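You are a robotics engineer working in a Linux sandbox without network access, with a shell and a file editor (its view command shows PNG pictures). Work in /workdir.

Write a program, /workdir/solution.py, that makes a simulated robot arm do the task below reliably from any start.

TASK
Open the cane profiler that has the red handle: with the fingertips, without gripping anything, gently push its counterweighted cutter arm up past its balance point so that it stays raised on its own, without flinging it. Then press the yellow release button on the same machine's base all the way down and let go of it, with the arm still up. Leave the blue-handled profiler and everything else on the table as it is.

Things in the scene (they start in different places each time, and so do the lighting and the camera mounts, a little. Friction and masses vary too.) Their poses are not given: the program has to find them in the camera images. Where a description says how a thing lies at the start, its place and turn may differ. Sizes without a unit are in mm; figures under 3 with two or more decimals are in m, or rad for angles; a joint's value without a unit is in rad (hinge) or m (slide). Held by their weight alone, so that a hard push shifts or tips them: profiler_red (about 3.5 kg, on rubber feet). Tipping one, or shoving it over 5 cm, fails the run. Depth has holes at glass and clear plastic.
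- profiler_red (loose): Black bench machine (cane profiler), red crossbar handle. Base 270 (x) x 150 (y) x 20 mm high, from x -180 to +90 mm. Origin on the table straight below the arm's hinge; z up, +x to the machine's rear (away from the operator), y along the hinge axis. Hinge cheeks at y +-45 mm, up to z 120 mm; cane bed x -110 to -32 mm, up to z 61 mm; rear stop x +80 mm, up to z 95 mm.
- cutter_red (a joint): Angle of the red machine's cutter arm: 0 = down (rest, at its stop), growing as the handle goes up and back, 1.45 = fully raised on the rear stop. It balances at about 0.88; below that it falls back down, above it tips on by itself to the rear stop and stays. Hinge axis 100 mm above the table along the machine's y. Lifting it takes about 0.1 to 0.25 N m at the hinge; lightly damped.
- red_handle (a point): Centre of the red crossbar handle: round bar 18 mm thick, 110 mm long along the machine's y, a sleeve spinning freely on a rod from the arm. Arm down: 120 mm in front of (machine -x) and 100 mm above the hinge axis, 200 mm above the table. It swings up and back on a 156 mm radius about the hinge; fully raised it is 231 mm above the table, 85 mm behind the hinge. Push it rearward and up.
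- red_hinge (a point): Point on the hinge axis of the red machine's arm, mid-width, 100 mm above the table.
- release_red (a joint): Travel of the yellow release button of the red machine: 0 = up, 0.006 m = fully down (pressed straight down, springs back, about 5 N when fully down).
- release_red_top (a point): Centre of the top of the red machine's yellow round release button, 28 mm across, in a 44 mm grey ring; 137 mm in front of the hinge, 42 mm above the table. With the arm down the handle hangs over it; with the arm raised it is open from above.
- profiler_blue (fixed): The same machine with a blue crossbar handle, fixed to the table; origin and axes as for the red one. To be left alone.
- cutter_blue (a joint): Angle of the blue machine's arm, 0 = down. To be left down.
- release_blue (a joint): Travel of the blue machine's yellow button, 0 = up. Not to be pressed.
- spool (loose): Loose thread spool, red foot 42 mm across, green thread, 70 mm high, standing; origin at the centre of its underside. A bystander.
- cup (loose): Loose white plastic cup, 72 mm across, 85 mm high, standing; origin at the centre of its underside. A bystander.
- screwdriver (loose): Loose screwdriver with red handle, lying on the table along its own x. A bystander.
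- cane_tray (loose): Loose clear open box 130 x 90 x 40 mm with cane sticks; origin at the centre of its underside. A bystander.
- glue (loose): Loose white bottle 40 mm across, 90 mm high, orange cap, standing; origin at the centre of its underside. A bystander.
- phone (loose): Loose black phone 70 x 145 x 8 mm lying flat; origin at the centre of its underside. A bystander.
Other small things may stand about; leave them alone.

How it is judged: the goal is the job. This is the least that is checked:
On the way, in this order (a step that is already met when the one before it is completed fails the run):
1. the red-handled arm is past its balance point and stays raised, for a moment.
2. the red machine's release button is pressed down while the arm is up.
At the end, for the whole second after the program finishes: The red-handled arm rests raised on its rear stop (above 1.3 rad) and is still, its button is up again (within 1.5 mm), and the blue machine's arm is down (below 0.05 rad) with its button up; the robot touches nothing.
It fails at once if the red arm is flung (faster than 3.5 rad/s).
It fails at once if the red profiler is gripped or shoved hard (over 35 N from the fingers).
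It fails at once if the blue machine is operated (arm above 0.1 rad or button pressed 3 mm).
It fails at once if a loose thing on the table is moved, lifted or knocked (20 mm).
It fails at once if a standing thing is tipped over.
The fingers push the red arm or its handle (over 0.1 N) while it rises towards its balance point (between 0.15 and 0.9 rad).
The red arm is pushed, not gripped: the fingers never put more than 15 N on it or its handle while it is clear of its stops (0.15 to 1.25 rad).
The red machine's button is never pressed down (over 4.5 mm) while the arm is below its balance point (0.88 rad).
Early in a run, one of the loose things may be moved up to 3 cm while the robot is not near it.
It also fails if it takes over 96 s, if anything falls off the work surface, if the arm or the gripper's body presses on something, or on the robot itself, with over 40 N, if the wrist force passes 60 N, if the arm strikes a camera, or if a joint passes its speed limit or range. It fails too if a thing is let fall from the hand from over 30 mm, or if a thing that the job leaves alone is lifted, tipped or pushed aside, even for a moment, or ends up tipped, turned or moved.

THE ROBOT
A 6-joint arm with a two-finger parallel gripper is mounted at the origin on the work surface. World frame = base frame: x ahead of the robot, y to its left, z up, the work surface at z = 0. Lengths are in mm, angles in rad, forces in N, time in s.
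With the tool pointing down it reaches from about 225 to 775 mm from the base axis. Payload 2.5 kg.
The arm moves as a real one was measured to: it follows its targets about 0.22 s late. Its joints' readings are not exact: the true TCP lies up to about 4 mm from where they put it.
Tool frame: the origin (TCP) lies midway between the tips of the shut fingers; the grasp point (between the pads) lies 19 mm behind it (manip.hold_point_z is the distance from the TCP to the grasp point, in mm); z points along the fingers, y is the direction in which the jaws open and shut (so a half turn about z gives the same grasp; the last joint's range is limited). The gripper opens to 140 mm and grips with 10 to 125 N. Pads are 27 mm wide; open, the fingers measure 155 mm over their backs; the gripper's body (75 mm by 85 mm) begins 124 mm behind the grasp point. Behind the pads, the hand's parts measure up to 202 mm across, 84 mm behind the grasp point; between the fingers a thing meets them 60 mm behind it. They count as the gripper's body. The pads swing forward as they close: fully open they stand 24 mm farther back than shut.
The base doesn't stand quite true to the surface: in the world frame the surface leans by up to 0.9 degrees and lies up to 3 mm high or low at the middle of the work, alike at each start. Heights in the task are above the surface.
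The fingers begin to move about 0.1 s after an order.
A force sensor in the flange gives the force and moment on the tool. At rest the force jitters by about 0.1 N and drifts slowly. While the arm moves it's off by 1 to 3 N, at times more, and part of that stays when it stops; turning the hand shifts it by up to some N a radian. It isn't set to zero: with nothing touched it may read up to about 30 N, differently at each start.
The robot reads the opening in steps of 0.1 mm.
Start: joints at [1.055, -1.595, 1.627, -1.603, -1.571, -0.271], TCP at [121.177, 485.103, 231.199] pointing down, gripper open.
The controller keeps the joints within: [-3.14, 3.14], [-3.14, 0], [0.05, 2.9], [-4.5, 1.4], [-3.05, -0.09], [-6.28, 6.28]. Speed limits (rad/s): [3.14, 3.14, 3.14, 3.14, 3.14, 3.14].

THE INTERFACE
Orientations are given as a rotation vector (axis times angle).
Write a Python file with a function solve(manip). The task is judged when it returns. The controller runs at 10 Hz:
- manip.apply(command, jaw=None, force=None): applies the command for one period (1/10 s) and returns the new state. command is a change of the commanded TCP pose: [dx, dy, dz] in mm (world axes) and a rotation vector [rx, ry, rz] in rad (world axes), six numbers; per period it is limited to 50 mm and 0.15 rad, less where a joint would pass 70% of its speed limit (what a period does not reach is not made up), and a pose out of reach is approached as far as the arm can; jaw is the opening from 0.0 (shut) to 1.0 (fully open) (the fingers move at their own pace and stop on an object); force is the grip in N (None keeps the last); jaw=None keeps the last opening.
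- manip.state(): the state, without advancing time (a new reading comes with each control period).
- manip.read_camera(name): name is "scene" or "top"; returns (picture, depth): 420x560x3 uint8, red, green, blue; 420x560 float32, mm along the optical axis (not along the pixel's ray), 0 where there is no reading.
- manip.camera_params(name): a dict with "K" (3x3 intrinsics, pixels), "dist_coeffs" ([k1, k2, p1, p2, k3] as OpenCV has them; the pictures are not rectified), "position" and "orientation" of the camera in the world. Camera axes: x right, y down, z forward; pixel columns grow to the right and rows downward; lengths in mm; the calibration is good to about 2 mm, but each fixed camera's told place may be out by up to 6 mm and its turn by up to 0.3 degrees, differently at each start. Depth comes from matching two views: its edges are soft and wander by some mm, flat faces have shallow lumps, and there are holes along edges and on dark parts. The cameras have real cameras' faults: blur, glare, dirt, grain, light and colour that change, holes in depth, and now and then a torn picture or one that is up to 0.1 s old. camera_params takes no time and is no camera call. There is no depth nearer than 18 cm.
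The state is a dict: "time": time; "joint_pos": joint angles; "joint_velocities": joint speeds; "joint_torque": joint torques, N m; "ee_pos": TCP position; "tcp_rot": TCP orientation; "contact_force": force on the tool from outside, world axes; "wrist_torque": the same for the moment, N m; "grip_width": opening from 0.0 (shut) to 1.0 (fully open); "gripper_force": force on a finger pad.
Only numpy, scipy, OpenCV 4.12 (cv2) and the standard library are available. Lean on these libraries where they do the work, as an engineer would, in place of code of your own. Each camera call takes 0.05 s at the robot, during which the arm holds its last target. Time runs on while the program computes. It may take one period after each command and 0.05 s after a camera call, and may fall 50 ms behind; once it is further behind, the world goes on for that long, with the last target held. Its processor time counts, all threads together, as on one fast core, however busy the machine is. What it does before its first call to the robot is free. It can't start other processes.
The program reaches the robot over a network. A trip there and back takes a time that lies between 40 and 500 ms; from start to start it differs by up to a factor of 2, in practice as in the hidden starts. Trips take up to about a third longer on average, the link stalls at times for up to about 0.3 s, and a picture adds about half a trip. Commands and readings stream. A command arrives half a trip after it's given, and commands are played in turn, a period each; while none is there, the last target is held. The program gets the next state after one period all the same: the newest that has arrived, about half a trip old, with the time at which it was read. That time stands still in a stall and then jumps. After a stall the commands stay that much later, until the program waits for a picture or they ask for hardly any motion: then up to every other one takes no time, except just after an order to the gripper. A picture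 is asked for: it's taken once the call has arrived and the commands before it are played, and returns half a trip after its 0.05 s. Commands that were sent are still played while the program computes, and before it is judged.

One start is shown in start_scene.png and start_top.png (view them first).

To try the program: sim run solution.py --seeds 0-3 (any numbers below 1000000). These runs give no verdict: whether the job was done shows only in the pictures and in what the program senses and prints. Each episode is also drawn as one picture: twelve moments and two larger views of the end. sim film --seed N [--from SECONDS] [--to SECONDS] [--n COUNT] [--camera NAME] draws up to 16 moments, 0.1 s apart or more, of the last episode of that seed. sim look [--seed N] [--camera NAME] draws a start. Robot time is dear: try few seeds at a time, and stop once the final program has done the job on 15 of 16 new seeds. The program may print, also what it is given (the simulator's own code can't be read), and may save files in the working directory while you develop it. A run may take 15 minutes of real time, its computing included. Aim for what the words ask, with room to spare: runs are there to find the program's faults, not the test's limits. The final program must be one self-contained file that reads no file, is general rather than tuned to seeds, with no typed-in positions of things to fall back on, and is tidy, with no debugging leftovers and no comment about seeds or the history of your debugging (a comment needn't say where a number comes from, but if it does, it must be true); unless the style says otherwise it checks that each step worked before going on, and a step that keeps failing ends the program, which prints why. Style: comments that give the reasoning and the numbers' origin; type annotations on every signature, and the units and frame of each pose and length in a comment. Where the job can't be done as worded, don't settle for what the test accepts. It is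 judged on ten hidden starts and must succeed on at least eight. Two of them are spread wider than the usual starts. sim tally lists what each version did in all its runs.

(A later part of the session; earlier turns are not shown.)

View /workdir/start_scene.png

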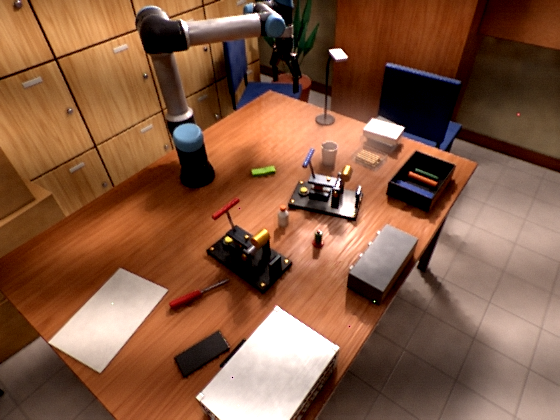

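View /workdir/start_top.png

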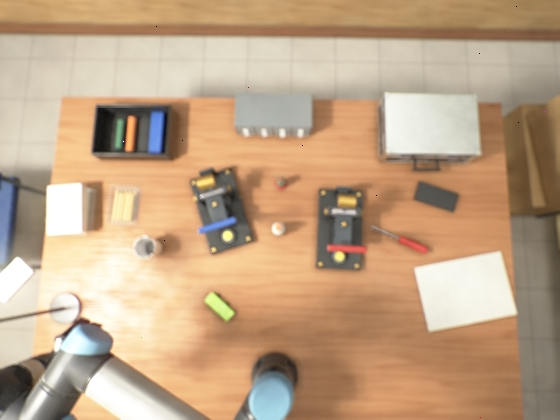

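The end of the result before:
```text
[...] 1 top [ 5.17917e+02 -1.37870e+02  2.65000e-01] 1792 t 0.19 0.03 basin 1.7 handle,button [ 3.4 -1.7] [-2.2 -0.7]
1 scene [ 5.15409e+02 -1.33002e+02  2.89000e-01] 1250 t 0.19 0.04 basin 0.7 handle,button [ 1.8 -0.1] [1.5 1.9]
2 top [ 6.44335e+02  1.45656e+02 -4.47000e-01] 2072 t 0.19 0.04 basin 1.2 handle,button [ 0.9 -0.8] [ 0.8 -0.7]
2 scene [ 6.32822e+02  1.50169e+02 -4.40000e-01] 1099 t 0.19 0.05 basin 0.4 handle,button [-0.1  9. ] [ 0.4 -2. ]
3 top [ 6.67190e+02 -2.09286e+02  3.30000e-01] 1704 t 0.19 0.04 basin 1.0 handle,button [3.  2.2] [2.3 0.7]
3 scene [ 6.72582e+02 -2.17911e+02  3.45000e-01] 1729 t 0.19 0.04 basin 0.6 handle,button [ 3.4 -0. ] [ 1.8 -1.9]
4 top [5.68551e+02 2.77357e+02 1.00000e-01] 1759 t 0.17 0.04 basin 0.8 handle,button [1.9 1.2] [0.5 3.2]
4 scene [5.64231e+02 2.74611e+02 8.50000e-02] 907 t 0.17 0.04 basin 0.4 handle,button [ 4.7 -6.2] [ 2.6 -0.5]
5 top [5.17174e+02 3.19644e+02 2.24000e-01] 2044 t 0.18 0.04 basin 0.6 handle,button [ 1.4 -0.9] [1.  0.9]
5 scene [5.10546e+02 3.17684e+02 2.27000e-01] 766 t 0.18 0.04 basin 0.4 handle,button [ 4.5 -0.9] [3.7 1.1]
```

```bash
cd /workdir; cat > loc.py <<'E'


def measure_angle(views: list[View], poses: list[np.ndarray]) -> float | None:
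    """The arm's angle (rad), from red points on the handle's arc; None if the handle is not seen."""
    hinge_to_handle = HANDLE_DOWN - [0.0, 0.0, HINGE_Z]
    red = np.vstack([to_machine(view.points[is_red(view.colours)], pose) for view, pose in zip(views, poses)])
    x, y, z = (red - [0.0, 0.0, HINGE_Z]).T
    on_arc = (np.abs(np.hypot(x, z) - np.linalg.norm(hinge_to_handle)) < 16) & (np.abs(y) < 60) & (z > 80)
    if on_arc.sum() < 20:
        return None
    return float(np.median(np.arctan2(z, -x)[on_arc]) - np.arctan2(hinge_to_handle[2], -hinge_to_handle[0]))


def locate(cameras: list[Camera], previous: Machine | None) -> Machine:
    """Measure the red machine afresh, starting from the previous measurement if there is one."""
    for _ in range(LOOK_TRIES):
        views = [camera.view(frames=2) for camera in cameras]
        try:
            return fit_machine(views, find_machine(views) if previous is None else previous.pose)
        except StepFailed as problem:
            reason = problem
    raise StepFailed(f"could not locate the red machine: {reason}")


def fit_machine(views: list[View], guess: np.ndarray) -> Machine:
    """Fit the machine in each view from a guessed pose (x, y in mm, yaw in rad; table frame)."""
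    angle = measure_angle(views, [guess] * len(views))
    if angle is None:
        raise StepFailed("the red handle is not in view")
    # The arm can rest only on one of its two stops.
    fits = [fit_pose(view, guess, ARM_UP if angle > ARM_BALANCE else 0.0) for view in views]
    print('   fits', [(p.round(3), s) for p, s in fits], angle)
    best = max(fits, key=lambda fit: fit[1])[0]
    # Each camera's calibration is out by its own several mm, so the mean beats either. A view that
    # the robot hides, or that lands farther from the better one than calibration explains, is dropped.
    poses = [
        pose for pose, support in fits
        if support >= MIN_SUPPORT and np.linalg.norm(pose[:2] - best[:2]) < 25 and abs(pose[2] - best[2]) < 0.12
    ]
    if not poses:
        raise StepFailed("the depth pictures do not match the machine's shape")
    pose = np.mean(poses, axis=0)
    angle = measure_angle(views, [pose] * len(views))
    if angle is None:
        raise StepFailed("the fitted machine has no red handle")
    return Machine(pose, np.mean([view.plane for view in views], axis=0), angle)
E
cat > mot.py <<'E'


# ---- Motion ----


class Arm:
    """Streams TCP motions, keeping count of the commanded pose (mm, world frame)."""

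    def __init__(self, manip: Any) -> None:
        self.manip = manip
        self.state = manip.state()
        self.position = np.array(self.state["ee_pos"], float)
        self.rotation = Rotation.from_rotvec(self.state["tcp_rot"])

    def step(self, position: np.ndarray, rotation: Rotation) -> None:
        """Command a pose (mm, world frame) for one period, the fingers shut with the least grip."""
        command = np.append(position - self.position, (rotation * self.rotation.inv()).as_rotvec())
        self.state = self.manip.apply(command, jaw=0.0, force=10.0)
        self.position, self.rotation = np.array(position, float), rotation

    def hold(self, seconds: float) -> np.ndarray:
        """Keep the target for that long by the robot's own clock; returns the last force (N, world)."""
        until = self.state["time"] + seconds
        forces = []
        while self.state["time"] < until:
            self.step(self.position, self.rotation)
            forces.append(self.state["contact_force"])
        return np.mean(forces[-3:], axis=0)

    def settle(self) -> None:
        """Wait until the readings show the arm at rest on its target."""
        for _ in range(30):
            self.step(self.position, self.rotation)
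            there = np.linalg.norm(self.state["ee_pos"] - self.position) < 1.0
            if there and np.abs(self.state["joint_velocities"]).max() < 0.01:
                return
        raise StepFailed("the arm does not reach its target")

    def follow(self, path: np.ndarray, speed: float, rotation: Rotation | None = None,
               force_limit: float = np.inf) -> bool:
        """Move through the path's points (mm, world frame) at up to speed (mm/s), turning to rotation.

        Stops and returns False if the force changes by more than force_limit (N).
        """
        corners = np.vstack([self.position, path])
        along = np.append(0.0, np.cumsum(np.linalg.norm(np.diff(corners, axis=0), axis=1)))
        start = self.rotation
        turn = np.zeros(3) if rotation is None else (rotation * start.inv()).as_rotvec()
        cruise = int(np.ceil(max(along[-1] / speed, np.linalg.norm(turn) / TURN_SPEED, PERIOD) / PERIOD))
        # A steady speed, eased in and out over 0.5 s.
        shares = np.cumsum(np.convolve(np.ones(cruise), np.ones(5))) / (5 * cruise)
        free = np.array(self.state["contact_force"])
        for share in shares:
            position = np.array([np.interp(share * along[-1], along, axis) for axis in corners.T])
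            self.step(position, Rotation.from_rotvec(share * turn) * start)
            if np.linalg.norm(self.state["contact_force"] - free) > force_limit:
                return False
        return True

    def travel(self, goal: np.ndarray, rotation: Rotation) -> None:
        """Go to goal (mm, world frame) at travel height, on an arc that keeps clear of the robot's base."""
        start = self.position
        radius = np.linspace(np.hypot(*start[:2]), np.hypot(*goal[:2]), 20)
        bearing = np.linspace(np.arctan2(start[1], start[0]), np.arctan2(goal[1], goal[0]), 20)
        arc = np.column_stack([radius * np.cos(bearing), radius * np.sin(bearing), np.full(20, TRAVEL_Z)])
        self.follow(arc[:1], TRAVEL_SPEED)
        self.follow(np.vstack([arc, goal]), TRAVEL_SPEED, rotation)
        self.settle()


def tool_rotation(machine: Machine, lean: float) -> Rotation:
    """Fingers down with the jaws along the hinge, their tips leaning to the rear by lean (rad); world frame."""
    return Rotation.from_euler("ZYX", [machine.pose[2], -lean, np.pi])


# ---- The job ----


def push_point(angle: float) -> np.ndarray:
    """The TCP (mm, machine frame) when the fingers' rear edge lies against the handle at that arm angle."""
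    normal = np.array([np.cos(PUSH_LEAN), 0.0, np.sin(PUSH_LEAN)])
    along_fingers = np.array([np.sin(PUSH_LEAN), 0.0, -np.cos(PUSH_LEAN)])
    beside_rod = np.array([0.0, PUSH_SIDE, 0.0])
    return swing(HANDLE_DOWN, angle) - (HANDLE_RADIUS + PAD_HALF_WIDTH) * normal + PUSH_OVERLAP * along_fingers + beside_rod


def go_to_lookout(arm: Arm, machine: Machine) -> None:
    """Wait in front of the machine, leaning away from it so that both cameras see it."""
    arm.travel(machine.to_world(LOOKOUT), tool_rotation(machine, PUSH_LEAN))


def push_arm(arm: Arm, machine: Machine) -> None:
    """From the lookout, push the handle along its arc to beyond the balance point and withdraw."""
    run_up = machine.to_world(push_point(0.0) - [PUSH_RUN_UP, 0.0, 0.0])
    arc = machine.to_world(np.array([push_point(angle) for angle in np.linspace(0.0, PUSH_END, 23)]))
    above = np.append(run_up[:2], TRAVEL_Z)
    if arm.follow(np.array([above, run_up]), APPROACH_SPEED, tool_rotation(machine, PUSH_LEAN), PUSH_FORCE_LIMIT):
        arm.settle()
        ok = arm.follow(arc, PUSH_SPEED, force_limit=PUSH_FORCE_LIMIT)
        print('push', ok)
        arm.hold(1.5)


def press_button(arm: Arm, machine: Machine) -> None:
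    top = machine.to_world(BUTTON_TOP + [-2, 0, 0])
    print('top', top)
    arm.travel(np.append(top[:2], TRAVEL_Z), tool_rotation(machine, 0.0))
    arm.follow(top + [0, 0, 12], APPROACH_SPEED, force_limit=15)
    arm.settle()
    free = arm.hold(0.5)
    while arm.state['contact_force'][2] - free[2] < 10 and arm.position[2] > top[2] - 18:
        arm.step(arm.position - [0, 0, .1], arm.rotation)
    arm.hold(2)
    arm.follow(top + [0, 0, 12], 10)


def solve(manip: Any) -> None:
    cameras = [Camera(manip, name) for name in CAMERAS]
    arm = Arm(manip)
    machine = locate(cameras, None); print(machine)
    go_to_lookout(arm, machine)
    machine = locate(cameras, machine); print(machine)
    push_arm(arm, machine)
    go_to_lookout(arm, machine)
    machine = locate(cameras, machine); print(machine)
    assert machine.angle > 1.3
    press_button(arm, machine)
    go_to_lookout(arm, machine)
    machine = locate(cameras, machine); print(machine)

ARM_BALANCE=.88;LOOK_TRIES=3;MIN_SUPPORT=300;PERIOD=.1;TURN_SPEED=.8;TRAVEL_Z=310.;TRAVEL_SPEED=220.;APPROACH_SPEED=90.
PUSH_LEAN=.26;PUSH_SIDE=34.;PAD_HALF_WIDTH=13.5;PUSH_OVERLAP=16.;PUSH_RUN_UP=30.;PUSH_END=1.06;PUSH_SPEED=28.;PUSH_FORCE_LIMIT=10.
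LOOKOUT=np.array([-200.,0,310])
E
cat > wrap.py <<'E'


_solve = solve
def solve(manip):
    import pickle
    class W:
        def __init__(s): s.log=[]; s.pics=[]; s.cmd=np.array(manip.state()['ee_pos'],float); s.hold_point_z=manip.hold_point_z
        def state(s): return manip.state()
        def camera_params(s,n): return manip.camera_params(n)
        def read_camera(s,n):
            r=manip.read_camera(n); s.pics.append((n,manip.state()['time'],r)); return r
        def apply(s,c,jaw=None,force=None):
            r=manip.apply(c,jaw=jaw,force=force); s.cmd=s.cmd+c[:3]; s.log.append((s.cmd,r)); return r
    w=W()
    try: _solve(w)
    finally:
        tag='%d'%(abs(manip.camera_params('top')['position'][0])*1000)
        print('tag',tag,'end',manip.state()['time'])
        pickle.dump(dict(log=w.log,pics=w.pics,params={n:manip.camera_params(n) for n in CAMERAS}),open(f'data/run{tag}.pkl','wb'))
E
cat perc.py loc.py mot.py wrap.py > dev.py; sim run dev.py --seeds 0-1; ls pics
```

```text
seed 0: ran (61.18 s, 0.49 s of it while the program computed)
  peaks (forces smoothed over 0.04 s; joint_speed as a share of its limit): {'wrist_N': 18.44, 'joint_speed': 0.17}
  printed:
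       fits [(array([ 6.44627e+02,  1.47071e+02, -4.45000e-01]), 2015), (array([ 6.3288e+02,  1.4979e+02, -4.3300e-01]), 1063)] 0.0062089398224327574
    Machine(pose=array([ 6.38753807e+02,  1.48430576e+02, -4.38822309e-01]), plane=array([-1.05109052e-02,  1.15936705e-03,  5.08879482e+00]), angle=0.03440649833424081)
       fits [(array([ 6.44932e+02,  1.45075e+02, -4.45000e-01]), 2018), (array([ 6.33062e+02,  1.50451e+02, -4.41000e-01]), 1045)] 0.04248490800264826
    Machine(pose=array([ 6.38996721e+02,  1.47762989e+02, -4.42855636e-01]), plane=array([-1.09320947e-02,  1.34681542e-03,  5.26556220e+00]), angle=0.040154658571075585)
    push True
       fits [(array([ 6.45280e+02,  1.46301e+02, -4.48000e-01]), 1158), (array([ 6.33596e+02,  1.48605e+02, -4.37000e-01]), 1148)] 1.458379084585127
    Machine(pose=array([ 6.39437660e+02,  1.47452844e+02, -4.42487900e-01]), plane=array([-1.05462685e-02,  1.16498334e-03,  5.14032428e+00]), angle=1.4556567495522457)
    top [514.27515146 206.92138531  41.96011687]
       fits [(array([ 6.45289e+02,  1.45628e+02, -4.51000e-01]), 1092), (array([ 6.3461e+02,  1.4988e+02, -4.4800e-01]), 1177)] 1.4557647884629754
    Machine(pose=array([ 6.39949345e+02,  1.47754337e+02, -4.49464282e-01]), plane=array([-1.10353618e-02,  1.10613136e-03,  5.38172591e+00]), angle=1.4542800787903267)
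    tag 360943 end 59.7833
seed 1: ran (61.05 s, 0.5 s of it while the program computed)
  peaks (forces smoothed over 0.04 s; joint_speed as a share of its limit): {'wrist_N': 16.48, 'joint_speed': 0.18}
  printed:
       fits [(array([ 6.67054e+02, -2.08524e+02,  3.31000e-01]), 1677), (array([ 6.72213e+02, -2.17773e+02,  3.51000e-01]), 1740)] 0.026773500930798888
    Machine(pose=array([ 6.69633620e+02, -2.13148300e+02,  3.41361494e-01]), plane=array([-8.05262086e-03,  2.33546666e-03,  3.11915762e+00]), angle=0.01903267258030117)
       fits [(array([ 6.66775e+02, -2.09025e+02,  3.35000e-01]), 1768), (array([ 6.72811e+02, -2.17479e+02,  3.45000e-01]), 1833)] 0.026458968816536865
    Machine(pose=array([ 6.69793162e+02, -2.13251596e+02,  3.39539358e-01]), plane=array([-7.86784604e-03,  2.68436114e-03,  2.99055336e+00]), angle=0.026184266538750833)
    push True
       fits [(array([ 6.68966e+02, -2.09760e+02,  3.30000e-01]), 1036), (array([ 6.73364e+02, -2.16969e+02,  3.47000e-01]), 1566)] 1.4484160504162766
    Machine(pose=array([ 6.71164856e+02, -2.13364728e+02,  3.38482787e-01]), plane=array([-7.80875542e-03,  2.31955124e-03,  3.01323584e+00]), angle=1.4414074147386422)
    top [ 540.38332216 -259.6190433    40.19272872]
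       fits [(array([ 6.67945e+02, -2.09374e+02,  3.25000e-01]), 1033), (array([ 6.73436e+02, -2.17220e+02,  3.48000e-01]), 1595)] 1.439170263324706
    Machine(pose=array([ 6.70690125e+02, -2.13297155e+02,  3.36659435e-01]), plane=array([-7.51281891e-03,  2.42237134e-03,  2.87723540e+00]), angle=1.4414164649723695)
    tag 343608 end 59.6417
seed 0 drawn, picture: /workdir/pics/film_8_0.png
seed 1 drawn, picture: /workdir/pics/film_8_1.png
2 run
film_8_0.png
film_8_1.png
```

View /workdir/pics/film_8_0.png

```bash
cd /workdir; cat > lg.py <<'E'
import pickle,sys,numpy as np
np.set_printoptions(precision=2,suppress=True,linewidth=200)
d=pickle.load(open(f'data/run{sys.argv[1]}.pkl','rb'));t0,t1,k=float(sys.argv[2]),float(sys.argv[3]),int(sys.argv[4])
for c,s in d['log'][::k]:
    if t0<=s['time']<=t1: print('%.2f'%s['time'],c,s['ee_pos'],s['contact_force'],s['wrist_torque'],'%.2f %.1f'%(s['grip_width'],s['gripper_force']))
E
python3 lg.py 360943 0 38 4;python3 lg.py 360943 38 55 2; echo; python3 lg.py 343608 40 53 2; sim film --help
```

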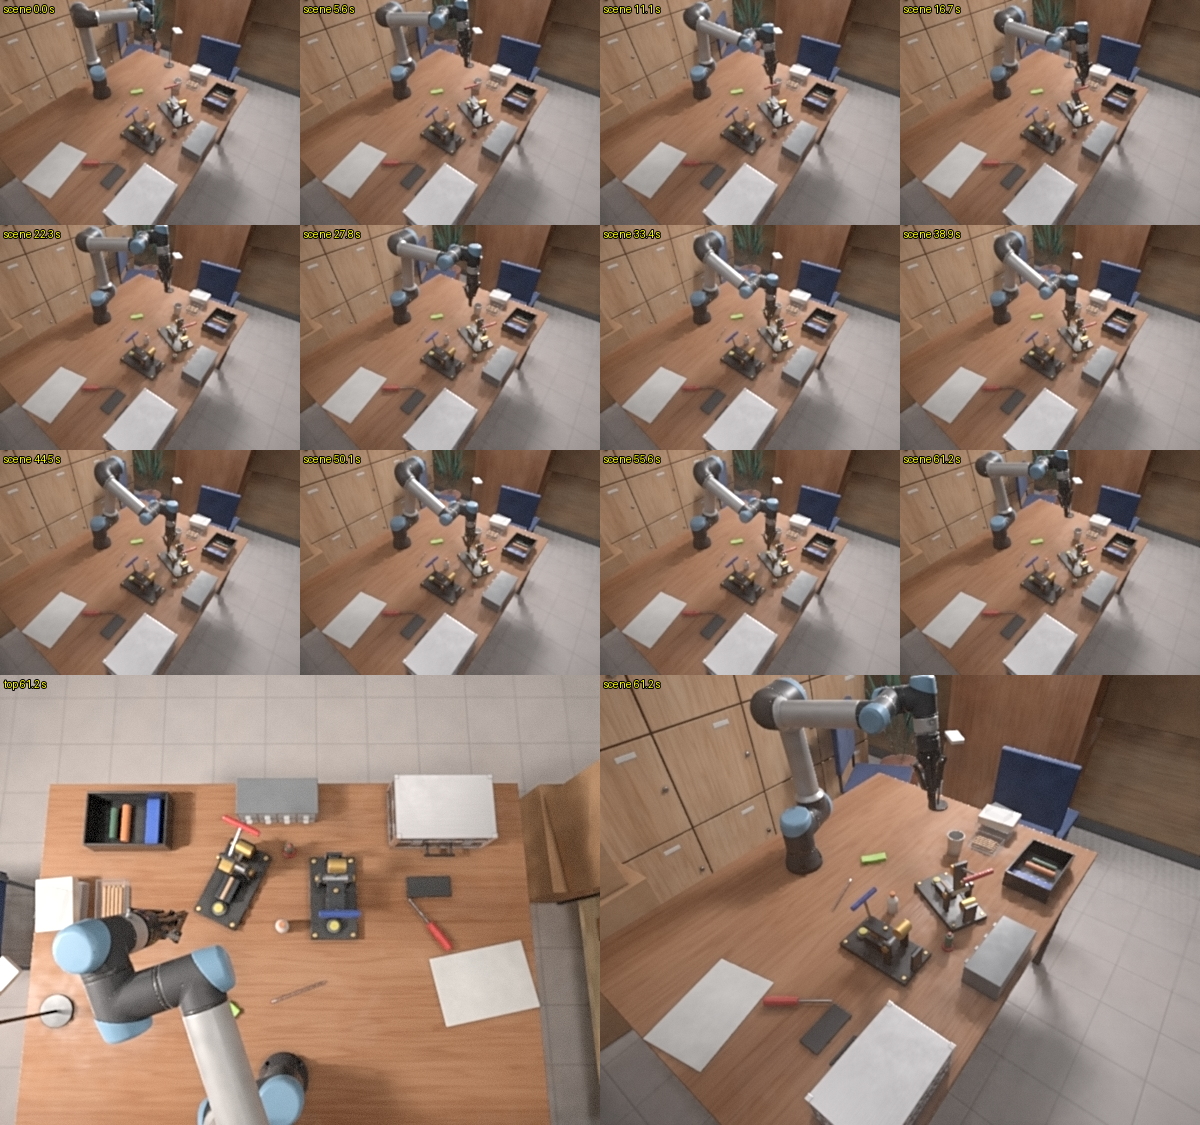

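```text
1.71 [121.18 485.1  235.13] [121.18 485.1  231.2 ] [  3.98   7.36 -12.2 ] [ 0.19 -0.23 -0.08] 1.00 0.0
2.08 [121.18 485.1  286.36] [121.15 485.04 234.8 ] [  3.67   7.32 -13.33] [ 0.2  -0.24 -0.08] 0.75 0.0
2.52 [124.88 484.24 310.  ] [121.39 485.46 281.92] [  3.21   7.19 -12.09] [ 0.19 -0.23 -0.08] 0.00 0.0
2.91 [176.13 470.16 310.  ] [124.69 484.42 308.09] [  3.71   7.16 -12.44] [ 0.2  -0.18 -0.08] 0.00 0.0
3.32 [246.19 440.96 310.  ] [169.13 472.46 309.92] [  4.9    6.14 -12.36] [ 0.17 -0.14 -0.07] 0.00 0.0
3.72 [311.04 401.53 310.  ] [237.92 445.08 309.96] [  5.29   6.35 -12.32] [ 0.09 -0.07 -0.06] 0.00 0.0
4.12 [369.26 352.83 310.  ] [303.45 406.87 309.97] [  7.14   4.77 -11.74] [ 0.07  0.04 -0.05] 0.00 0.0
4.52 [419.67 296.1  310.  ] [362.56 359.25 309.97] [  7.29   4.5  -12.18] [ 0.09  0.17 -0.03] 0.00 0.0
4.92 [455.5  242.43 310.  ] [413.99 303.43 309.97] [  7.94   3.1  -11.12] [ 0.13  0.26 -0.02] 0.00 0.0
5.32 [460.97 233.04 310.53] [451.46 249.33 309.96] [  7.67   1.34 -12.28] [ 0.14  0.32 -0.02] 0.00 0.0
5.72 [460.97 233.04 310.53] [460.61 233.69 310.49] [  7.22   1.28 -11.4 ] [ 0.2   0.37 -0.01] 0.00 0.0
7.72 [470.88 236.96 310.41] [461.   233.06 310.55] [  6.85   1.48 -11.36] [ 0.21  0.39 -0.01] 0.00 0.0
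8.12 [502.24 249.35 310.02] [470.46 236.81 310.53] [  6.44   1.27 -10.99] [ 0.19  0.41 -0.01] 0.00 0.0
8.53 [504.07 250.07 276.47] [498.24 247.73 308.16] [  7.12   1.68 -10.92] [0.22 0.31 0.  ] 0.00 0.0
8.93 [504.07 250.07 240.98] [504.04 250.06 279.12] [  6.8    1.05 -10.44] [ 0.22  0.36 -0.01] 0.00 0.0
9.31 [504.07 250.07 205.48] [504.22 250.14 246.61] [  7.11   0.71 -11.15] [ 0.21  0.37 -0.01] 0.00 0.0
9.72 [504.07 250.07 180.63] [504.23 250.14 209.78] [  7.02   1.13 -11.49] [ 0.2   0.36 -0.01] 0.00 0.0
10.12 [504.07 250.07 178.86] [504.07 250.08 183.52] [  7.47   1.82 -11.4 ] [ 0.23  0.36 -0.01] 0.00 0.0
10.53 [504.57 249.84 178.85] [504.06 250.08 178.99] [  7.17   1.22 -10.96] [ 0.22  0.36 -0.01] 0.00 0.0
10.93 [511.64 246.48 178.77] [504.59 249.84 178.87] [  7.05   1.23 -11.14] [ 0.22  0.38 -0.01] 0.00 0.0
11.31 [521.74 241.69 178.65] [510.28 247.15 178.8 ] [  6.58   1.13 -11.33] [ 0.22  0.39 -0.01] 0.00 0.0
11.73 [531.62 237.01 179.09] [520.73 242.19 178.68] [  7.5    1.02 -11.12] [ 0.21  0.37 -0.  ] 0.00 0.0
12.12 [538.49 233.78 187.28] [530.26 237.64 179.29] [  7.29   1.1  -11.32] [ 0.22  0.37 -0.01] 0.00 0.0
12.52 [545.85 230.32 194.94] [537.3  234.34 186.02] [  5.77   2.04 -11.95] [ 0.33  0.85 -0.04] 0.00 0.7
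12.93 [553.71 226.62 201.96] [544.79 230.79 193.87] [  5.65   1.07 -11.75] [ 0.24  0.84 -0.05] -0.00 0.7
13.32 [561.97 222.73 208.4 ] [552.59 227.1  200.99] [  5.47   0.78 -11.65] [ 0.18  0.83 -0.08] -0.00 0.6
13.72 [570.66 218.63 214.1 ] [560.65 223.28 207.37] [  5.53   1.17 -11.76] [ 0.12  0.8  -0.09] -0.00 0.5
14.12 [579.66 214.38 219.17] [569.47 219.09 213.31] [  5.61   1.12 -11.46] [ 0.09  0.77 -0.09] -0.00 0.5
14.53 [589.   209.97 223.44] [578.46 214.86 218.45] [  5.79   0.91 -11.09] [ 0.07  0.73 -0.09] -0.00 0.4
14.93 [598.56 205.45 227.04] [587.77 210.48 222.86] [  6.17   0.63 -11.76] [ 0.1   0.67 -0.07] -0.00 0.3
15.32 [608.35 200.82 229.79] [597.12 206.07 226.46] [  6.06   0.8  -11.46] [ 0.12  0.63 -0.07] -0.00 0.3
15.72 [618.27 196.12 231.84] [606.88 201.47 229.37] [  6.79   1.36 -11.06] [ 0.15  0.57 -0.05] -0.00 0.2
16.12 [628.31 191.36 233.03] [616.81 196.78 231.52] [  6.53   1.28 -11.17] [ 0.16  0.53 -0.04] -0.00 0.2
16.52 [638.4  186.58 233.48] [627.05 191.95 232.88] [  6.63   1.54 -11.13] [ 0.17  0.48 -0.03] -0.00 0.1
16.93 [648.48 181.79 233.08] [636.61 187.44 233.43] [  7.12   1.06 -11.33] [ 0.19  0.43 -0.03] -0.00 0.1
17.32 [658.52 177.03 231.94] [646.63 182.7  233.2 ] [  6.62   1.35 -11.46] [ 0.21  0.38 -0.01] -0.00 0.0
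17.73 [665.49 173.72 230.65] [656.68 177.92 232.17] [  6.36   1.65 -11.42] [0.23 0.38 0.  ] -0.00 0.0
18.12 [665.99 173.48 230.56] [664.31 174.27 230.85] [  7.26   1.54 -11.1 ] [ 0.22  0.36 -0.  ] -0.00 0.0
18.51 [665.99 173.48 230.56] [665.93 173.51 230.56] [  6.89   1.27 -11.04] [ 0.2   0.37 -0.01] -0.00 0.0
18.89 [665.99 173.48 230.56] [665.99 173.49 230.57] [  7.04   1.25 -11.02] [ 0.21  0.37 -0.  ] -0.00 0.0
19.32 [665.99 173.48 230.56] [665.99 173.49 230.56] [  7.     1.18 -11.24] [ 0.2   0.37 -0.01] -0.00 0.0
19.71 [665.99 173.48 270.28] [665.93 173.48 230.78] [  6.88   1.13 -11.25] [ 0.21  0.38 -0.01] -0.00 0.0
20.12 [665.99 173.48 310.  ] [666.22 173.52 260.89] [  7.25   0.75 -11.53] [ 0.22  0.38 -0.01] -0.00 0.0
20.52 [626.84 190.97 310.  ] [665.87 173.73 304.06] [  7.1    0.92 -10.82] [ 0.18  0.32 -0.01] -0.00 0.0
20.90 [545.49 217.94 310.  ] [639.23 185.71 309.8 ] [  7.94   0.8  -12.  ] [ 0.18  0.29 -0.01] -0.00 0.0
21.32 [473.92 231.62 310.  ] [560.47 213.91 310.47] [  7.68   0.89 -11.17] [ 0.23  0.35 -0.01] -0.00 0.0
21.73 [461.69 233.05 310.55] [485.97 229.99 310.45] [  7.     1.42 -10.68] [ 0.23  0.43 -0.01] -0.00 0.0
22.11 [461.69 233.05 310.55] [462.92 232.96 310.61] [  7.38   1.18 -11.18] [ 0.21  0.38 -0.  ] -0.00 0.0
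24.06 [461.69 233.05 310.44] [461.69 233.06 310.55] [  7.43   1.28 -11.31] [ 0.22  0.36 -0.01] -0.00 0.0
24.53 [461.69 233.05 310.  ] [461.69 233.05 310.5 ] [  7.4    1.25 -11.18] [ 0.22  0.36 -0.01] -0.00 0.0
24.93 [488.37 220.76 310.  ] [461.97 232.93 310.1 ] [  6.89   1.81 -11.32] [0.24 0.41 0.  ] -0.00 0.0
25.33 [514.28 206.92 310.  ] [482.05 224.03 310.06] [  5.99   1.19 -11.84] [ 0.14  0.21 -0.02] -0.00 0.0
25.72 [514.28 206.92 310.  ] [510.26 209.23 309.85] [  6.87   1.41 -12.06] [-0.06 -0.21 -0.03] -0.00 0.0
26.12 [514.28 206.92 310.  ] [514.19 206.98 309.97] [  7.13   1.3  -12.14] [-0.04 -0.18 -0.04] -0.00 0.0
26.54 [514.28 206.92 292.34] [514.29 206.93 309.76] [  7.06   1.46 -12.05] [-0.05 -0.16 -0.04] -0.00 0.0
26.92 [514.28 206.92 257.03] [514.38 206.94 297.4 ] [  7.15   1.51 -12.14] [-0.04 -0.17 -0.05] -0.00 0.0
27.32 [514.28 206.92 221.71] [514.31 206.93 269.05] [  7.67   1.66 -12.1 ] [-0.05 -0.19 -0.04] -0.00 0.0
27.74 [514.28 206.92 186.39] [514.43 206.95 239.07] [  6.98   1.07 -12.02] [-0.06 -0.18 -0.04] -0.00 0.0
28.14 [514.28 206.92 151.08] [514.44 206.95 203.94] [  7.7    1.8  -12.78] [-0.04 -0.18 -0.04] -0.00 0.0
28.42 [514.28 206.92 115.76] [514.44 206.95 179.65] [  6.39   1.2  -11.52] [-0.05 -0.18 -0.05] -0.00 0.0
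28.93 [514.28 206.92  80.45] [514.39 206.94 136.77] [  7.48   1.16 -11.78] [-0.05 -0.17 -0.05] -0.00 0.0
29.34 [514.28 206.92  55.73] [514.44 206.96 102.32] [  7.14   1.73 -11.54] [-0.05 -0.17 -0.04] -0.00 0.0
29.73 [514.28 206.92  53.96] [514.35 206.93  69.41] [  7.01   1.54 -12.33] [-0.04 -0.18 -0.05] -0.00 0.0
30.14 [514.28 206.92  53.96] [514.24 206.92  54.81] [  7.24   1.23 -11.88] [-0.05 -0.18 -0.04] -0.00 0.0
30.53 [514.28 206.92  53.96] [514.27 206.93  53.99] [  7.45   1.27 -11.83] [-0.05 -0.18 -0.04] -0.00 0.0
30.93 [514.28 206.92  53.86] [514.28 206.92  53.97] [  7.49   1.27 -12.03] [-0.05 -0.18 -0.05] -0.00 0.0
31.33 [514.28 206.92  53.46] [514.27 206.93  53.92] [  7.48   1.38 -11.87] [-0.05 -0.18 -0.05] -0.00 0.0
31.74 [514.28 206.92  53.06] [514.28 206.92  53.56] [  7.35   1.35 -11.94] [-0.05 -0.18 -0.05] -0.00 0.0
32.12 [514.28 206.92  52.66] [514.27 206.92  53.19] [  7.31   1.39 -11.96] [-0.05 -0.19 -0.04] -0.00 0.0
32.53 [514.28 206.92  52.26] [514.27 206.92  52.75] [  7.45   1.22 -12.19] [-0.05 -0.18 -0.04] -0.00 0.0
32.92 [514.28 206.92  51.86] [514.27 206.93  52.36] [  7.08   1.11 -11.81] [-0.05 -0.18 -0.04] -0.00 0.0
33.34 [514.28 206.92  51.46] [514.27 206.93  51.94] [  7.33   1.21 -11.73] [-0.04 -0.18 -0.04] -0.00 0.0
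33.73 [514.28 206.92  51.06] [514.27 206.93  51.55] [  7.18   1.44 -11.91] [-0.04 -0.18 -0.05] -0.00 0.0
34.12 [514.28 206.92  50.66] [514.27 206.93  51.16] [  7.21   1.16 -11.86] [-0.05 -0.18 -0.04] -0.00 0.0
34.51 [514.28 206.92  50.26] [514.27 206.92  50.77] [  7.26   1.01 -11.84] [-0.05 -0.18 -0.05] -0.00 0.0
34.92 [514.28 206.92  49.86] [514.27 206.93  50.35] [  7.58   1.17 -11.78] [-0.05 -0.18 -0.04] -0.00 0.0
35.34 [514.28 206.92  49.46] [514.27 206.93  49.93] [  7.27   1.18 -11.76] [-0.05 -0.18 -0.04] -0.00 0.0
35.73 [514.28 206.92  49.06] [514.27 206.93  49.54] [  7.31   1.06 -11.74] [-0.05 -0.17 -0.05] -0.00 0.0
36.12 [514.28 206.92  48.66] [514.28 206.93  49.16] [  7.28   0.99 -11.83] [-0.05 -0.17 -0.04] -0.00 0.0
36.54 [514.28 206.92  48.26] [514.27 206.93  48.73] [  7.01   1.28 -12.08] [-0.05 -0.18 -0.05] -0.00 0.0
36.93 [514.28 206.92  47.86] [514.27 206.92  48.34] [  7.19   1.56 -12.15] [-0.05 -0.18 -0.04] -0.00 0.0
37.34 [514.28 206.92  47.46] [514.28 206.92  47.94] [  7.25   1.15 -11.81] [-0.06 -0.18 -0.04] -0.00 0.0
37.74 [514.28 206.92  47.06] [514.27 206.93  47.55] [  7.03   0.94 -11.72] [-0.06 -0.18 -0.05] -0.00 0.0
38.14 [514.28 206.92  46.66] [514.27 206.92  47.14] [  7.04   1.02 -11.92] [-0.05 -0.18 -0.04] -0.00 0.0
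38.33 [514.28 206.92  46.46] [514.27 206.93  46.95] [  7.6    0.98 -12.11] [-0.06 -0.18 -0.05] -0.00 0.0
38.53 [514.28 206.92  46.26] [514.27 206.93  46.75] [  7.37   1.1  -11.79] [-0.06 -0.19 -0.05] -0.00 0.0
38.74 [514.28 206.92  46.06] [514.27 206.93  46.54] [  7.17   1.16 -11.99] [-0.06 -0.19 -0.04] -0.00 0.0
38.95 [514.28 206.92  45.86] [514.28 206.92  46.33] [  7.51   1.23 -11.97] [-0.05 -0.19 -0.05] -0.00 0.0
39.12 [514.28 206.92  45.66] [514.27 206.93  46.16] [  7.3    1.24 -12.03] [-0.04 -0.18 -0.05] -0.00 0.0
39.34 [514.28 206.92  45.46] [514.27 206.93  45.93] [  7.4    1.25 -11.92] [-0.05 -0.18 -0.04] -0.00 0.0
39.52 [514.28 206.92  45.26] [514.27 206.93  45.75] [  7.22   1.29 -11.95] [-0.05 -0.18 -0.04] -0.00 0.0
39.73 [514.28 206.92  45.06] [514.28 206.93  45.56] [  7.43   1.38 -12.  ] [-0.04 -0.18 -0.04] -0.00 0.0
39.93 [514.28 206.92  44.86] [514.27 206.93  45.35] [  7.4    1.43 -11.63] [-0.05 -0.18 -0.04] -0.00 0.0
40.11 [514.28 206.92  44.66] [514.27 206.93  45.17] [  7.25   1.5  -11.98] [-0.05 -0.18 -0.04] -0.00 0.0
40.33 [514.28 206.92  44.46] [514.27 206.93  44.95] [  7.44   1.29 -12.16] [-0.05 -0.18 -0.04] -0.00 0.0
40.52 [514.28 206.92  44.26] [514.28 206.93  44.76] [  7.3    1.5  -11.96] [-0.05 -0.18 -0.04] -0.00 0.0
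40.73 [514.28 206.92  44.06] [514.27 206.93  44.55] [  7.21   1.39 -11.81] [-0.04 -0.18 -0.04] -0.00 0.0
40.94 [514.28 206.92  43.86] [514.27 206.93  44.34] [  7.05   1.57 -11.89] [-0.04 -0.17 -0.04] -0.00 0.0
41.14 [514.28 206.92  43.66] [514.28 206.92  44.15] [  7.08   1.57 -11.94] [-0.04 -0.18 -0.04] -0.00 0.0
41.33 [514.28 206.92  43.46] [514.27 206.93  43.95] [  7.21   1.58 -11.92] [-0.04 -0.18 -0.04] -0.00 0.0
41.54 [514.28 206.92  43.26] [514.27 206.93  43.74] [  7.3    1.52 -11.81] [-0.04 -0.18 -0.05] -0.00 0.0
41.74 [514.28 206.92  43.06] [514.27 206.92  43.54] [  7.27   1.63 -12.08] [-0.03 -0.18 -0.04] -0.00 0.0
41.94 [514.28 206.92  42.86] [514.27 206.92  43.34] [  7.34   1.33 -12.1 ] [-0.04 -0.18 -0.04] -0.00 0.0
42.13 [514.28 206.92  42.66] [514.27 206.93  43.15] [  7.44   1.34 -12.24] [-0.04 -0.18 -0.04] -0.00 0.0
42.33 [514.28 206.92  42.46] [514.27 206.93  42.95] [  7.1    1.22 -12.29] [-0.05 -0.17 -0.05] -0.00 0.0
42.52 [514.28 206.92  42.26] [514.27 206.93  42.76] [  7.23   1.36 -12.04] [-0.05 -0.18 -0.04] -0.00 0.0
42.75 [514.28 206.92  42.06] [514.27 206.92  42.54] [  7.13   1.45 -12.31] [-0.06 -0.18 -0.04] -0.00 0.0
42.93 [514.28 206.92  41.86] [514.27 206.93  42.35] [  7.24   1.5  -12.1 ] [-0.04 -0.18 -0.04] -0.00 0.0
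43.13 [514.28 206.92  41.66] [514.27 206.92  42.15] [  7.29   1.29 -11.91] [-0.05 -0.18 -0.04] -0.00 0.0
43.35 [514.28 206.92  41.46] [514.27 206.92  41.93] [  7.3    1.46 -11.99] [-0.04 -0.18 -0.04] -0.00 0.0
43.54 [514.28 206.92  41.26] [514.27 206.93  41.74] [  7.35   1.4  -12.16] [-0.04 -0.18 -0.04] -0.00 0.0
43.74 [514.28 206.92  41.06] [514.27 206.93  41.54] [  7.13   1.39 -12.03] [-0.04 -0.18 -0.04] -0.00 0.0
43.88 [514.28 206.92  40.86] [514.27 206.93  41.4 ] [  7.28   1.25 -12.06] [-0.04 -0.17 -0.04] -0.00 0.0
44.13 [514.28 206.92  40.66] [514.28 206.93  41.21] [  6.64   1.08 -10.69] [-0.08  0.03 -0.04] 0.00 0.7
44.34 [514.28 206.92  40.46] [514.29 206.94  41.02] [  6.4    1.27 -10.76] [-0.08  0.06 -0.04] 0.00 0.7
44.54 [514.28 206.92  40.26] [514.28 206.93  40.82] [  6.5    1.09 -10.69] [-0.09  0.07 -0.04] 0.00 0.8
44.74 [514.28 206.92  40.06] [514.28 206.94  40.62] [  6.15   1.18 -10.68] [-0.09  0.1  -0.03] 0.00 0.9
44.94 [514.28 206.92  39.86] [514.29 206.93  40.43] [  6.37   1.21 -10.38] [-0.09  0.11 -0.04] 0.00 0.9
45.13 [514.28 206.92  39.66] [514.28 206.94  40.24] [  6.33   0.93 -10.21] [-0.1   0.13 -0.04] 0.00 1.0
45.34 [514.28 206.92  39.46] [514.29 206.93  40.04] [  6.16   1.09 -10.19] [-0.1   0.15 -0.04] 0.00 1.0
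45.54 [514.28 206.92  39.26] [514.29 206.94  39.85] [  6.26   0.82 -10.23] [-0.11  0.17 -0.04] 0.00 1.1
45.74 [514.28 206.92  39.06] [514.29 206.94  39.65] [ 6.01  0.9  -9.95] [-0.11  0.19 -0.04] 0.00 1.1
45.94 [514.28 206.92  38.86] [514.29 206.94  39.46] [  6.15   1.02 -10.06] [-0.11  0.21 -0.04] 0.00 1.2
46.13 [514.28 206.92  38.66] [514.29 206.93  39.27] [ 5.97  1.07 -9.57] [-0.12  0.23 -0.04] 0.00 1.2
46.34 [514.28 206.92  38.46] [514.29 206.94  39.07] [ 5.71  1.09 -9.77] [-0.12  0.25 -0.04] 0.00 1.3
46.51 [514.28 206.92  38.26] [514.29 206.94  38.91] [ 5.85  1.03 -9.62] [-0.12  0.27 -0.05] 0.00 1.3
46.74 [514.28 206.92  38.06] [514.29 206.93  38.68] [ 5.66  0.73 -9.4 ] [-0.13  0.29 -0.04] 0.00 1.4
46.93 [514.28 206.92  37.86] [514.29 206.94  38.5 ] [ 5.95  1.04 -9.15] [-0.13  0.31 -0.04] 0.00 1.5
47.14 [514.28 206.92  37.66] [514.29 206.94  38.29] [ 5.76  1.09 -9.07] [-0.13  0.32 -0.04] 0.00 1.5
47.33 [514.28 206.92  37.46] [514.29 206.94  38.1 ] [ 5.71  0.97 -8.77] [-0.13  0.34 -0.04] 0.00 1.6
47.54 [514.28 206.92  37.26] [514.29 206.94  37.9 ] [ 5.62  1.01 -8.81] [-0.14  0.36 -0.04] 0.00 1.6
47.75 [514.28 206.92  37.06] [514.29 206.95  37.7 ] [ 5.58  1.02 -8.75] [-0.14  0.4  -0.04] 0.00 1.7
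47.94 [514.28 206.92  36.86] [514.29 206.94  37.52] [ 5.62  0.99 -8.44] [-0.15  0.4  -0.04] 0.00 1.8
48.14 [514.28 206.92  36.66] [514.29 206.94  37.32] [ 5.35  0.93 -8.53] [-0.14  0.42 -0.04] 0.00 1.8
48.31 [514.28 206.92  36.46] [514.29 206.94  37.17] [ 5.51  0.75 -8.31] [-0.15  0.44 -0.04] 0.00 1.9
48.53 [514.28 206.92  36.26] [514.28 206.95  36.93] [ 5.24  0.83 -8.16] [-0.16  0.46 -0.04] 0.00 1.9
48.72 [514.28 206.92  36.06] [514.3  206.95  36.76] [ 5.26  0.68 -8.13] [-0.16  0.47 -0.04] 0.00 2.0
48.93 [514.28 206.92  35.86] [514.29 206.94  36.55] [ 5.55  0.95 -7.79] [-0.16  0.49 -0.04] 0.00 2.0
49.14 [514.28 206.92  35.66] [514.29 206.94  36.34] [ 5.    1.14 -7.77] [-0.16  0.51 -0.05] 0.00 2.1
49.35 [514.28 206.92  35.46] [514.29 206.95  36.15] [ 5.14  1.21 -7.69] [-0.16  0.53 -0.04] 0.00 2.1
49.53 [514.28 206.92  35.26] [514.29 206.94  35.96] [ 5.09  0.86 -7.41] [-0.17  0.55 -0.04] 0.00 2.2
49.74 [514.28 206.92  35.06] [514.29 206.94  35.76] [ 5.27  0.99 -7.59] [-0.17  0.58 -0.03] 0.00 2.3
49.93 [514.28 206.92  34.86] [514.3  206.94  35.58] [ 5.09  0.89 -7.36] [-0.18  0.59 -0.05] 0.00 2.3
50.13 [514.28 206.92  34.66] [514.29 206.94  35.38] [ 5.33  1.   -7.4 ] [-0.18  0.6  -0.04] 0.00 2.4
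50.33 [514.28 206.92  34.46] [514.29 206.95  35.22] [ 4.52  0.79 -5.93] [-0.21  0.78 -0.05] 0.00 3.0
50.53 [514.28 206.92  34.26] [514.33 206.96  35.15] [ 3.4   0.65 -3.57] [-0.28  1.21 -0.05] 0.00 4.3
50.73 [514.28 206.92  34.06] [514.35 206.97  35.08] [ 2.17  0.4  -0.79] [-0.35  1.59 -0.04] 0.00 5.6
50.94 [514.28 206.92  34.06] [514.37 206.98  35.  ] [1.15 0.15 1.78] [-0.42  1.99 -0.05] 0.00 6.9
51.14 [514.28 206.92  34.06] [514.4  206.99  34.95] [-0.1   0.18  3.88] [-0.49  2.34 -0.05] 0.00 8.0
51.34 [514.28 206.92  34.06] [514.4  207.    34.93] [-0.09 -0.02  4.54] [-0.51  2.45 -0.06] 0.00 8.3
51.53 [514.28 206.92  34.06] [514.41 206.99  34.93] [-0.32 -0.09  4.55] [-0.51  2.48 -0.06] 0.00 8.4
51.74 [514.28 206.92  34.06] [514.41 206.99  34.93] [-0.12 -0.1   4.74] [-0.52  2.47 -0.06] 0.00 8.4
51.92 [514.28 206.92  34.06] [514.41 206.99  34.93] [-0.31 -0.04  4.58] [-0.51  2.47 -0.05] 0.00 8.4
52.14 [514.28 206.92  34.06] [514.41 206.99  34.93] [-0.08  0.03  4.68] [-0.52  2.48 -0.06] 0.00 8.4
52.33 [514.28 206.92  34.06] [514.41 206.99  34.93] [-0.32 -0.07  4.76] [-0.51  2.48 -0.05] 0.00 8.4
52.54 [514.28 206.92  34.06] [514.41 206.99  34.93] [-0.06  0.1   4.62] [-0.52  2.48 -0.05] 0.00 8.4
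52.74 [514.28 206.92  34.06] [514.41 206.99  34.93] [-0.17 -0.17  4.77] [-0.52  2.48 -0.05] 0.00 8.4
52.93 [514.28 206.92  34.66] [514.4  207.    34.92] [-0.38 -0.16  4.7 ] [-0.52  2.47 -0.06] 0.00 8.4
53.14 [514.28 206.92  36.05] [514.4  206.99  34.95] [0.3  0.07 3.73] [-0.5   2.33 -0.06] 0.00 7.9
53.33 [514.28 206.92  38.04] [514.32 206.97  35.13] [ 3.01  0.36 -3.1 ] [-0.33  1.33 -0.05] 0.00 4.4
53.54 [514.28 206.92  40.03] [514.26 206.94  36.09] [ 5.17  0.76 -8.07] [-0.19  0.61 -0.04] 0.00 2.2
53.73 [514.28 206.92  42.02] [514.26 206.93  37.76] [ 5.39  0.66 -9.24] [-0.18  0.47 -0.04] 0.00 1.7
53.94 [514.28 206.92  44.01] [514.25 206.93  39.75] [  6.     0.78 -10.36] [-0.14  0.26 -0.05] 0.00 1.1
54.12 [514.28 206.92  46.  ] [514.27 206.93  41.51] [  7.45   0.91 -12.26] [-0.06 -0.19 -0.04] 0.00 0.0
54.33 [514.28 206.92  47.99] [514.27 206.92  43.45] [  7.08   1.37 -12.53] [-0.05 -0.17 -0.05] 0.00 0.0
54.54 [514.28 206.92  49.98] [514.28 206.93  45.61] [  7.27   1.31 -12.45] [-0.05 -0.17 -0.04] 0.00 0.0
54.73 [514.28 206.92  51.97] [514.27 206.93  47.42] [  6.98   1.52 -12.56] [-0.05 -0.17 -0.04] 0.00 0.0
54.94 [514.28 206.92  53.36] [514.27 206.93  49.58] [  7.05   1.32 -12.73] [-0.04 -0.16 -0.04] 0.00 0.0

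40.12 [ 540.38 -259.62   44.79] [ 540.39 -259.62   45.25] [-1.74 -7.32 -3.01] [-0.05  0.05 -0.12] 0.00 0.0
40.33 [ 540.38 -259.62   44.59] [ 540.39 -259.62   45.05] [-1.82 -7.24 -3.  ] [-0.06  0.05 -0.12] 0.00 0.0
40.53 [ 540.38 -259.62   44.39] [ 540.39 -259.62   44.84] [-1.9  -7.22 -2.75] [-0.05  0.05 -0.12] 0.00 0.0
40.72 [ 540.38 -259.62   44.19] [ 540.39 -259.62   44.66] [-1.54 -7.18 -2.79] [-0.06  0.05 -0.12] 0.00 0.0
40.92 [ 540.38 -259.62   43.99] [ 540.38 -259.61   44.46] [-1.66 -7.17 -2.9 ] [-0.06  0.05 -0.12] 0.00 0.0
41.12 [ 540.38 -259.62   43.79] [ 540.39 -259.62   44.26] [-1.43 -7.24 -2.7 ] [-0.05  0.04 -0.12] 0.00 0.0
41.33 [ 540.38 -259.62   43.59] [ 540.38 -259.62   44.04] [-1.74 -7.21 -2.64] [-0.05  0.05 -0.12] 0.00 0.0
41.53 [ 540.38 -259.62   43.39] [ 540.39 -259.62   43.84] [-1.87 -7.18 -2.69] [-0.06  0.04 -0.12] 0.00 0.0
41.70 [ 540.38 -259.62   43.19] [ 540.39 -259.62   43.68] [-1.81 -7.24 -2.66] [-0.06  0.05 -0.12] 0.00 0.0
41.93 [ 540.38 -259.62   42.99] [ 540.39 -259.62   43.44] [-1.86 -7.21 -2.51] [-0.06  0.05 -0.11] 0.00 0.0
42.13 [ 540.38 -259.62   42.79] [ 540.39 -259.62   43.24] [-1.86 -7.24 -2.44] [-0.06  0.04 -0.12] 0.00 0.0
42.33 [ 540.38 -259.62   42.59] [ 540.38 -259.62   43.05] [-1.73 -7.24 -2.82] [-0.05  0.05 -0.12] 0.00 0.0
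42.53 [ 540.38 -259.62   42.39] [ 540.38 -259.62   42.84] [-1.7  -7.3  -2.89] [-0.05  0.04 -0.12] 0.00 0.0
42.73 [ 540.38 -259.62   42.19] [ 540.38 -259.62   42.65] [-1.78 -7.17 -2.58] [-0.06  0.05 -0.12] 0.00 0.0
42.92 [ 540.38 -259.62   41.99] [ 540.38 -259.62   42.45] [-1.95 -7.59 -2.75] [-0.06  0.05 -0.12] 0.00 0.0
43.13 [ 540.38 -259.62   41.79] [ 540.38 -259.61   42.24] [-1.95 -7.5  -2.88] [-0.06  0.05 -0.12] 0.00 0.0
43.33 [ 540.38 -259.62   41.59] [ 540.38 -259.62   42.05] [-1.97 -7.43 -2.94] [-0.06  0.06 -0.12] 0.00 0.0
43.52 [ 540.38 -259.62   41.39] [ 540.39 -259.62   41.85] [-1.77 -7.32 -2.84] [-0.05  0.05 -0.12] 0.00 0.0
43.71 [ 540.38 -259.62   41.19] [ 540.39 -259.61   41.67] [-1.76 -7.46 -2.88] [-0.06  0.06 -0.11] 0.00 0.0
43.93 [ 540.38 -259.62   40.99] [ 540.4  -259.63   41.52] [-2.28 -7.25 -1.72] [ 0.03  0.23 -0.12] -0.00 0.7
44.13 [ 540.38 -259.62   40.79] [ 540.39 -259.64   41.33] [-2.43 -7.17 -1.58] [ 0.03  0.24 -0.13] -0.00 0.7
44.33 [ 540.38 -259.62   40.59] [ 540.4  -259.65   41.14] [-2.23 -7.   -1.54] [ 0.05  0.25 -0.13] -0.00 0.8
44.52 [ 540.38 -259.62   40.39] [ 540.4  -259.64   40.95] [-2.43 -7.01 -1.22] [ 0.05  0.27 -0.12] -0.00 0.8
44.73 [ 540.38 -259.62   40.19] [ 540.4  -259.64   40.76] [-2.19 -7.13 -1.24] [ 0.06  0.29 -0.13] -0.00 0.9
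44.93 [ 540.38 -259.62   39.99] [ 540.4  -259.65   40.56] [-2.29 -7.21 -1.24] [ 0.07  0.31 -0.13] -0.00 0.9
45.13 [ 540.38 -259.62   39.79] [ 540.39 -259.66   40.36] [-2.4  -7.13 -0.94] [ 0.09  0.32 -0.13] -0.00 1.0
45.33 [ 540.38 -259.62   39.59] [ 540.4  -259.65   40.17] [-2.78 -7.07 -0.9 ] [ 0.08  0.34 -0.13] -0.00 1.1
45.53 [ 540.38 -259.62   39.39] [ 540.41 -259.65   39.98] [-2.43 -7.2  -0.82] [ 0.09  0.36 -0.13] -0.00 1.1
45.73 [ 540.38 -259.62   39.19] [ 540.4  -259.65   39.8 ] [-2.69 -7.16 -0.84] [ 0.1   0.37 -0.13] -0.00 1.2
45.93 [ 540.38 -259.62   38.99] [ 540.4  -259.65   39.59] [-2.7  -6.96 -0.52] [ 0.12  0.39 -0.13] -0.00 1.2
46.12 [ 540.38 -259.62   38.79] [ 540.4  -259.66   39.41] [-2.85 -6.85 -0.55] [ 0.11  0.41 -0.13] -0.00 1.3
46.33 [ 540.38 -259.62   38.59] [ 540.4  -259.66   39.21] [-3.16 -6.91 -0.3 ] [ 0.13  0.43 -0.13] -0.00 1.3
46.53 [ 540.38 -259.62   38.39] [ 540.4  -259.67   39.01] [-3.06 -6.91 -0.11] [ 0.14  0.44 -0.13] -0.00 1.4
46.72 [ 540.38 -259.62   38.19] [ 540.4  -259.66   38.83] [-3.   -7.17 -0.16] [ 0.14  0.46 -0.13] -0.00 1.4
46.92 [ 540.38 -259.62   37.99] [ 540.4  -259.66   38.64] [-3.07 -6.87  0.16] [ 0.15  0.48 -0.13] -0.00 1.5
47.13 [ 540.38 -259.62   37.79] [ 540.4  -259.67   38.44] [-3.2  -6.92  0.22] [ 0.16  0.5  -0.13] -0.00 1.6
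47.33 [ 540.38 -259.62   37.59] [ 540.4  -259.67   38.25] [-3.19 -6.98  0.37] [ 0.17  0.51 -0.13] -0.00 1.6
47.52 [ 540.38 -259.62   37.39] [ 540.4  -259.68   38.06] [-3.18 -6.86  0.53] [ 0.18  0.52 -0.13] -0.00 1.7
47.73 [ 540.38 -259.62   37.19] [ 540.4  -259.67   37.86] [-3.21 -6.99  0.73] [ 0.18  0.55 -0.13] -0.00 1.7
47.92 [ 540.38 -259.62   36.99] [ 540.4  -259.66   37.66] [-3.14 -6.87  0.87] [ 0.2   0.56 -0.13] -0.00 1.8
48.13 [ 540.38 -259.62   36.79] [ 540.4  -259.67   37.47] [-3.11 -6.88  0.76] [ 0.21  0.57 -0.12] -0.00 1.8
48.33 [ 540.38 -259.62   36.59] [ 540.4  -259.67   37.28] [-2.94 -6.83  1.11] [ 0.21  0.59 -0.12] -0.00 1.9
48.52 [ 540.38 -259.62   36.39] [ 540.4  -259.68   37.09] [-2.8  -6.87  1.18] [ 0.22  0.61 -0.14] -0.00 1.9
48.72 [ 540.38 -259.62   36.19] [ 540.4  -259.68   36.9 ] [-3.32 -6.74  1.25] [ 0.23  0.63 -0.13] -0.00 2.0
48.93 [ 540.38 -259.62   35.99] [ 540.39 -259.67   36.68] [-3.22 -6.6   1.37] [ 0.24  0.65 -0.13] -0.00 2.1
49.12 [ 540.38 -259.62   35.79] [ 540.4  -259.68   36.51] [-3.23 -6.68  1.51] [ 0.24  0.66 -0.13] -0.00 2.1
49.33 [ 540.38 -259.62   35.59] [ 540.4  -259.68   36.3 ] [-3.25 -6.71  1.62] [ 0.26  0.68 -0.12] -0.00 2.2
49.53 [ 540.38 -259.62   35.39] [ 540.39 -259.69   36.11] [-3.06 -6.54  1.79] [ 0.26  0.7  -0.13] -0.00 2.2
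49.72 [ 540.38 -259.62   35.19] [ 540.4  -259.68   35.94] [-3.39 -6.7   2.09] [ 0.27  0.71 -0.13] -0.00 2.3
49.91 [ 540.38 -259.62   34.99] [ 540.4  -259.69   35.75] [-3.54 -6.85  2.07] [ 0.28  0.72 -0.13] -0.00 2.3
50.12 [ 540.38 -259.62   34.79] [ 540.4  -259.68   35.54] [-3.6  -6.64  2.22] [ 0.28  0.74 -0.13] -0.00 2.4
50.33 [ 540.38 -259.62   34.59] [ 540.41 -259.71   35.43] [-4.47 -6.14  4.65] [ 0.48  1.04 -0.13] -0.00 3.5
50.52 [ 540.38 -259.62   34.39] [ 540.43 -259.72   35.37] [-5.31 -5.76  6.72] [ 0.65  1.32 -0.12] -0.00 4.6
50.69 [ 540.38 -259.62   34.29] [ 540.44 -259.74   35.31] [-6.04 -5.14  8.77] [ 0.82  1.58 -0.12] -0.00 5.5
50.93 [ 540.38 -259.62   34.29] [ 540.46 -259.76   35.23] [-7.06 -4.31 11.48] [ 1.05  1.93 -0.12] -0.00 6.9
51.13 [ 540.38 -259.62   34.29] [ 540.48 -259.78   35.22] [-7.44 -4.17 12.47] [ 1.15  2.08 -0.12] -0.00 7.4
51.33 [ 540.38 -259.62   34.29] [ 540.49 -259.78   35.22] [-7.43 -4.05 12.43] [ 1.16  2.11 -0.12] -0.00 7.5
51.51 [ 540.38 -259.62   34.29] [ 540.47 -259.78   35.2 ] [-7.52 -4.25 12.63] [ 1.17  2.11 -0.12] -0.00 7.5
51.73 [ 540.38 -259.62   34.29] [ 540.48 -259.78   35.21] [-7.47 -4.05 12.68] [ 1.16  2.11 -0.11] -0.00 7.5
51.92 [ 540.38 -259.62   34.29] [ 540.48 -259.77   35.21] [-7.53 -4.1  12.8 ] [ 1.16  2.11 -0.12] -0.00 7.5
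52.12 [ 540.38 -259.62   34.29] [ 540.48 -259.77   35.2 ] [-7.6  -4.1  12.68] [ 1.16  2.11 -0.12] -0.00 7.5
52.33 [ 540.38 -259.62   34.29] [ 540.48 -259.78   35.21] [-7.51 -4.05 12.73] [ 1.17  2.11 -0.12] -0.00 7.5
52.52 [ 540.38 -259.62   34.29] [ 540.47 -259.77   35.2 ] [-7.52 -4.2  12.64] [ 1.16  2.12 -0.12] -0.00 7.5
52.72 [ 540.38 -259.62   34.49] [ 540.48 -259.77   35.2 ] [-7.48 -4.03 12.69] [ 1.16  2.11 -0.12] -0.00 7.5
52.93 [ 540.38 -259.62   35.49] [ 540.48 -259.77   35.2 ] [-7.51 -4.18 12.57] [ 1.16  2.11 -0.12] -0.00 7.5
usage: sim film [-h] [--seed SEED] [--from START] [--to STOP] [--n N]
                [--camera CAMERA]

options:
  -h, --help       show this help message and exit
  --seed SEED
  --from START
  --to STOP
  --n N
  --camera CAMERA
```

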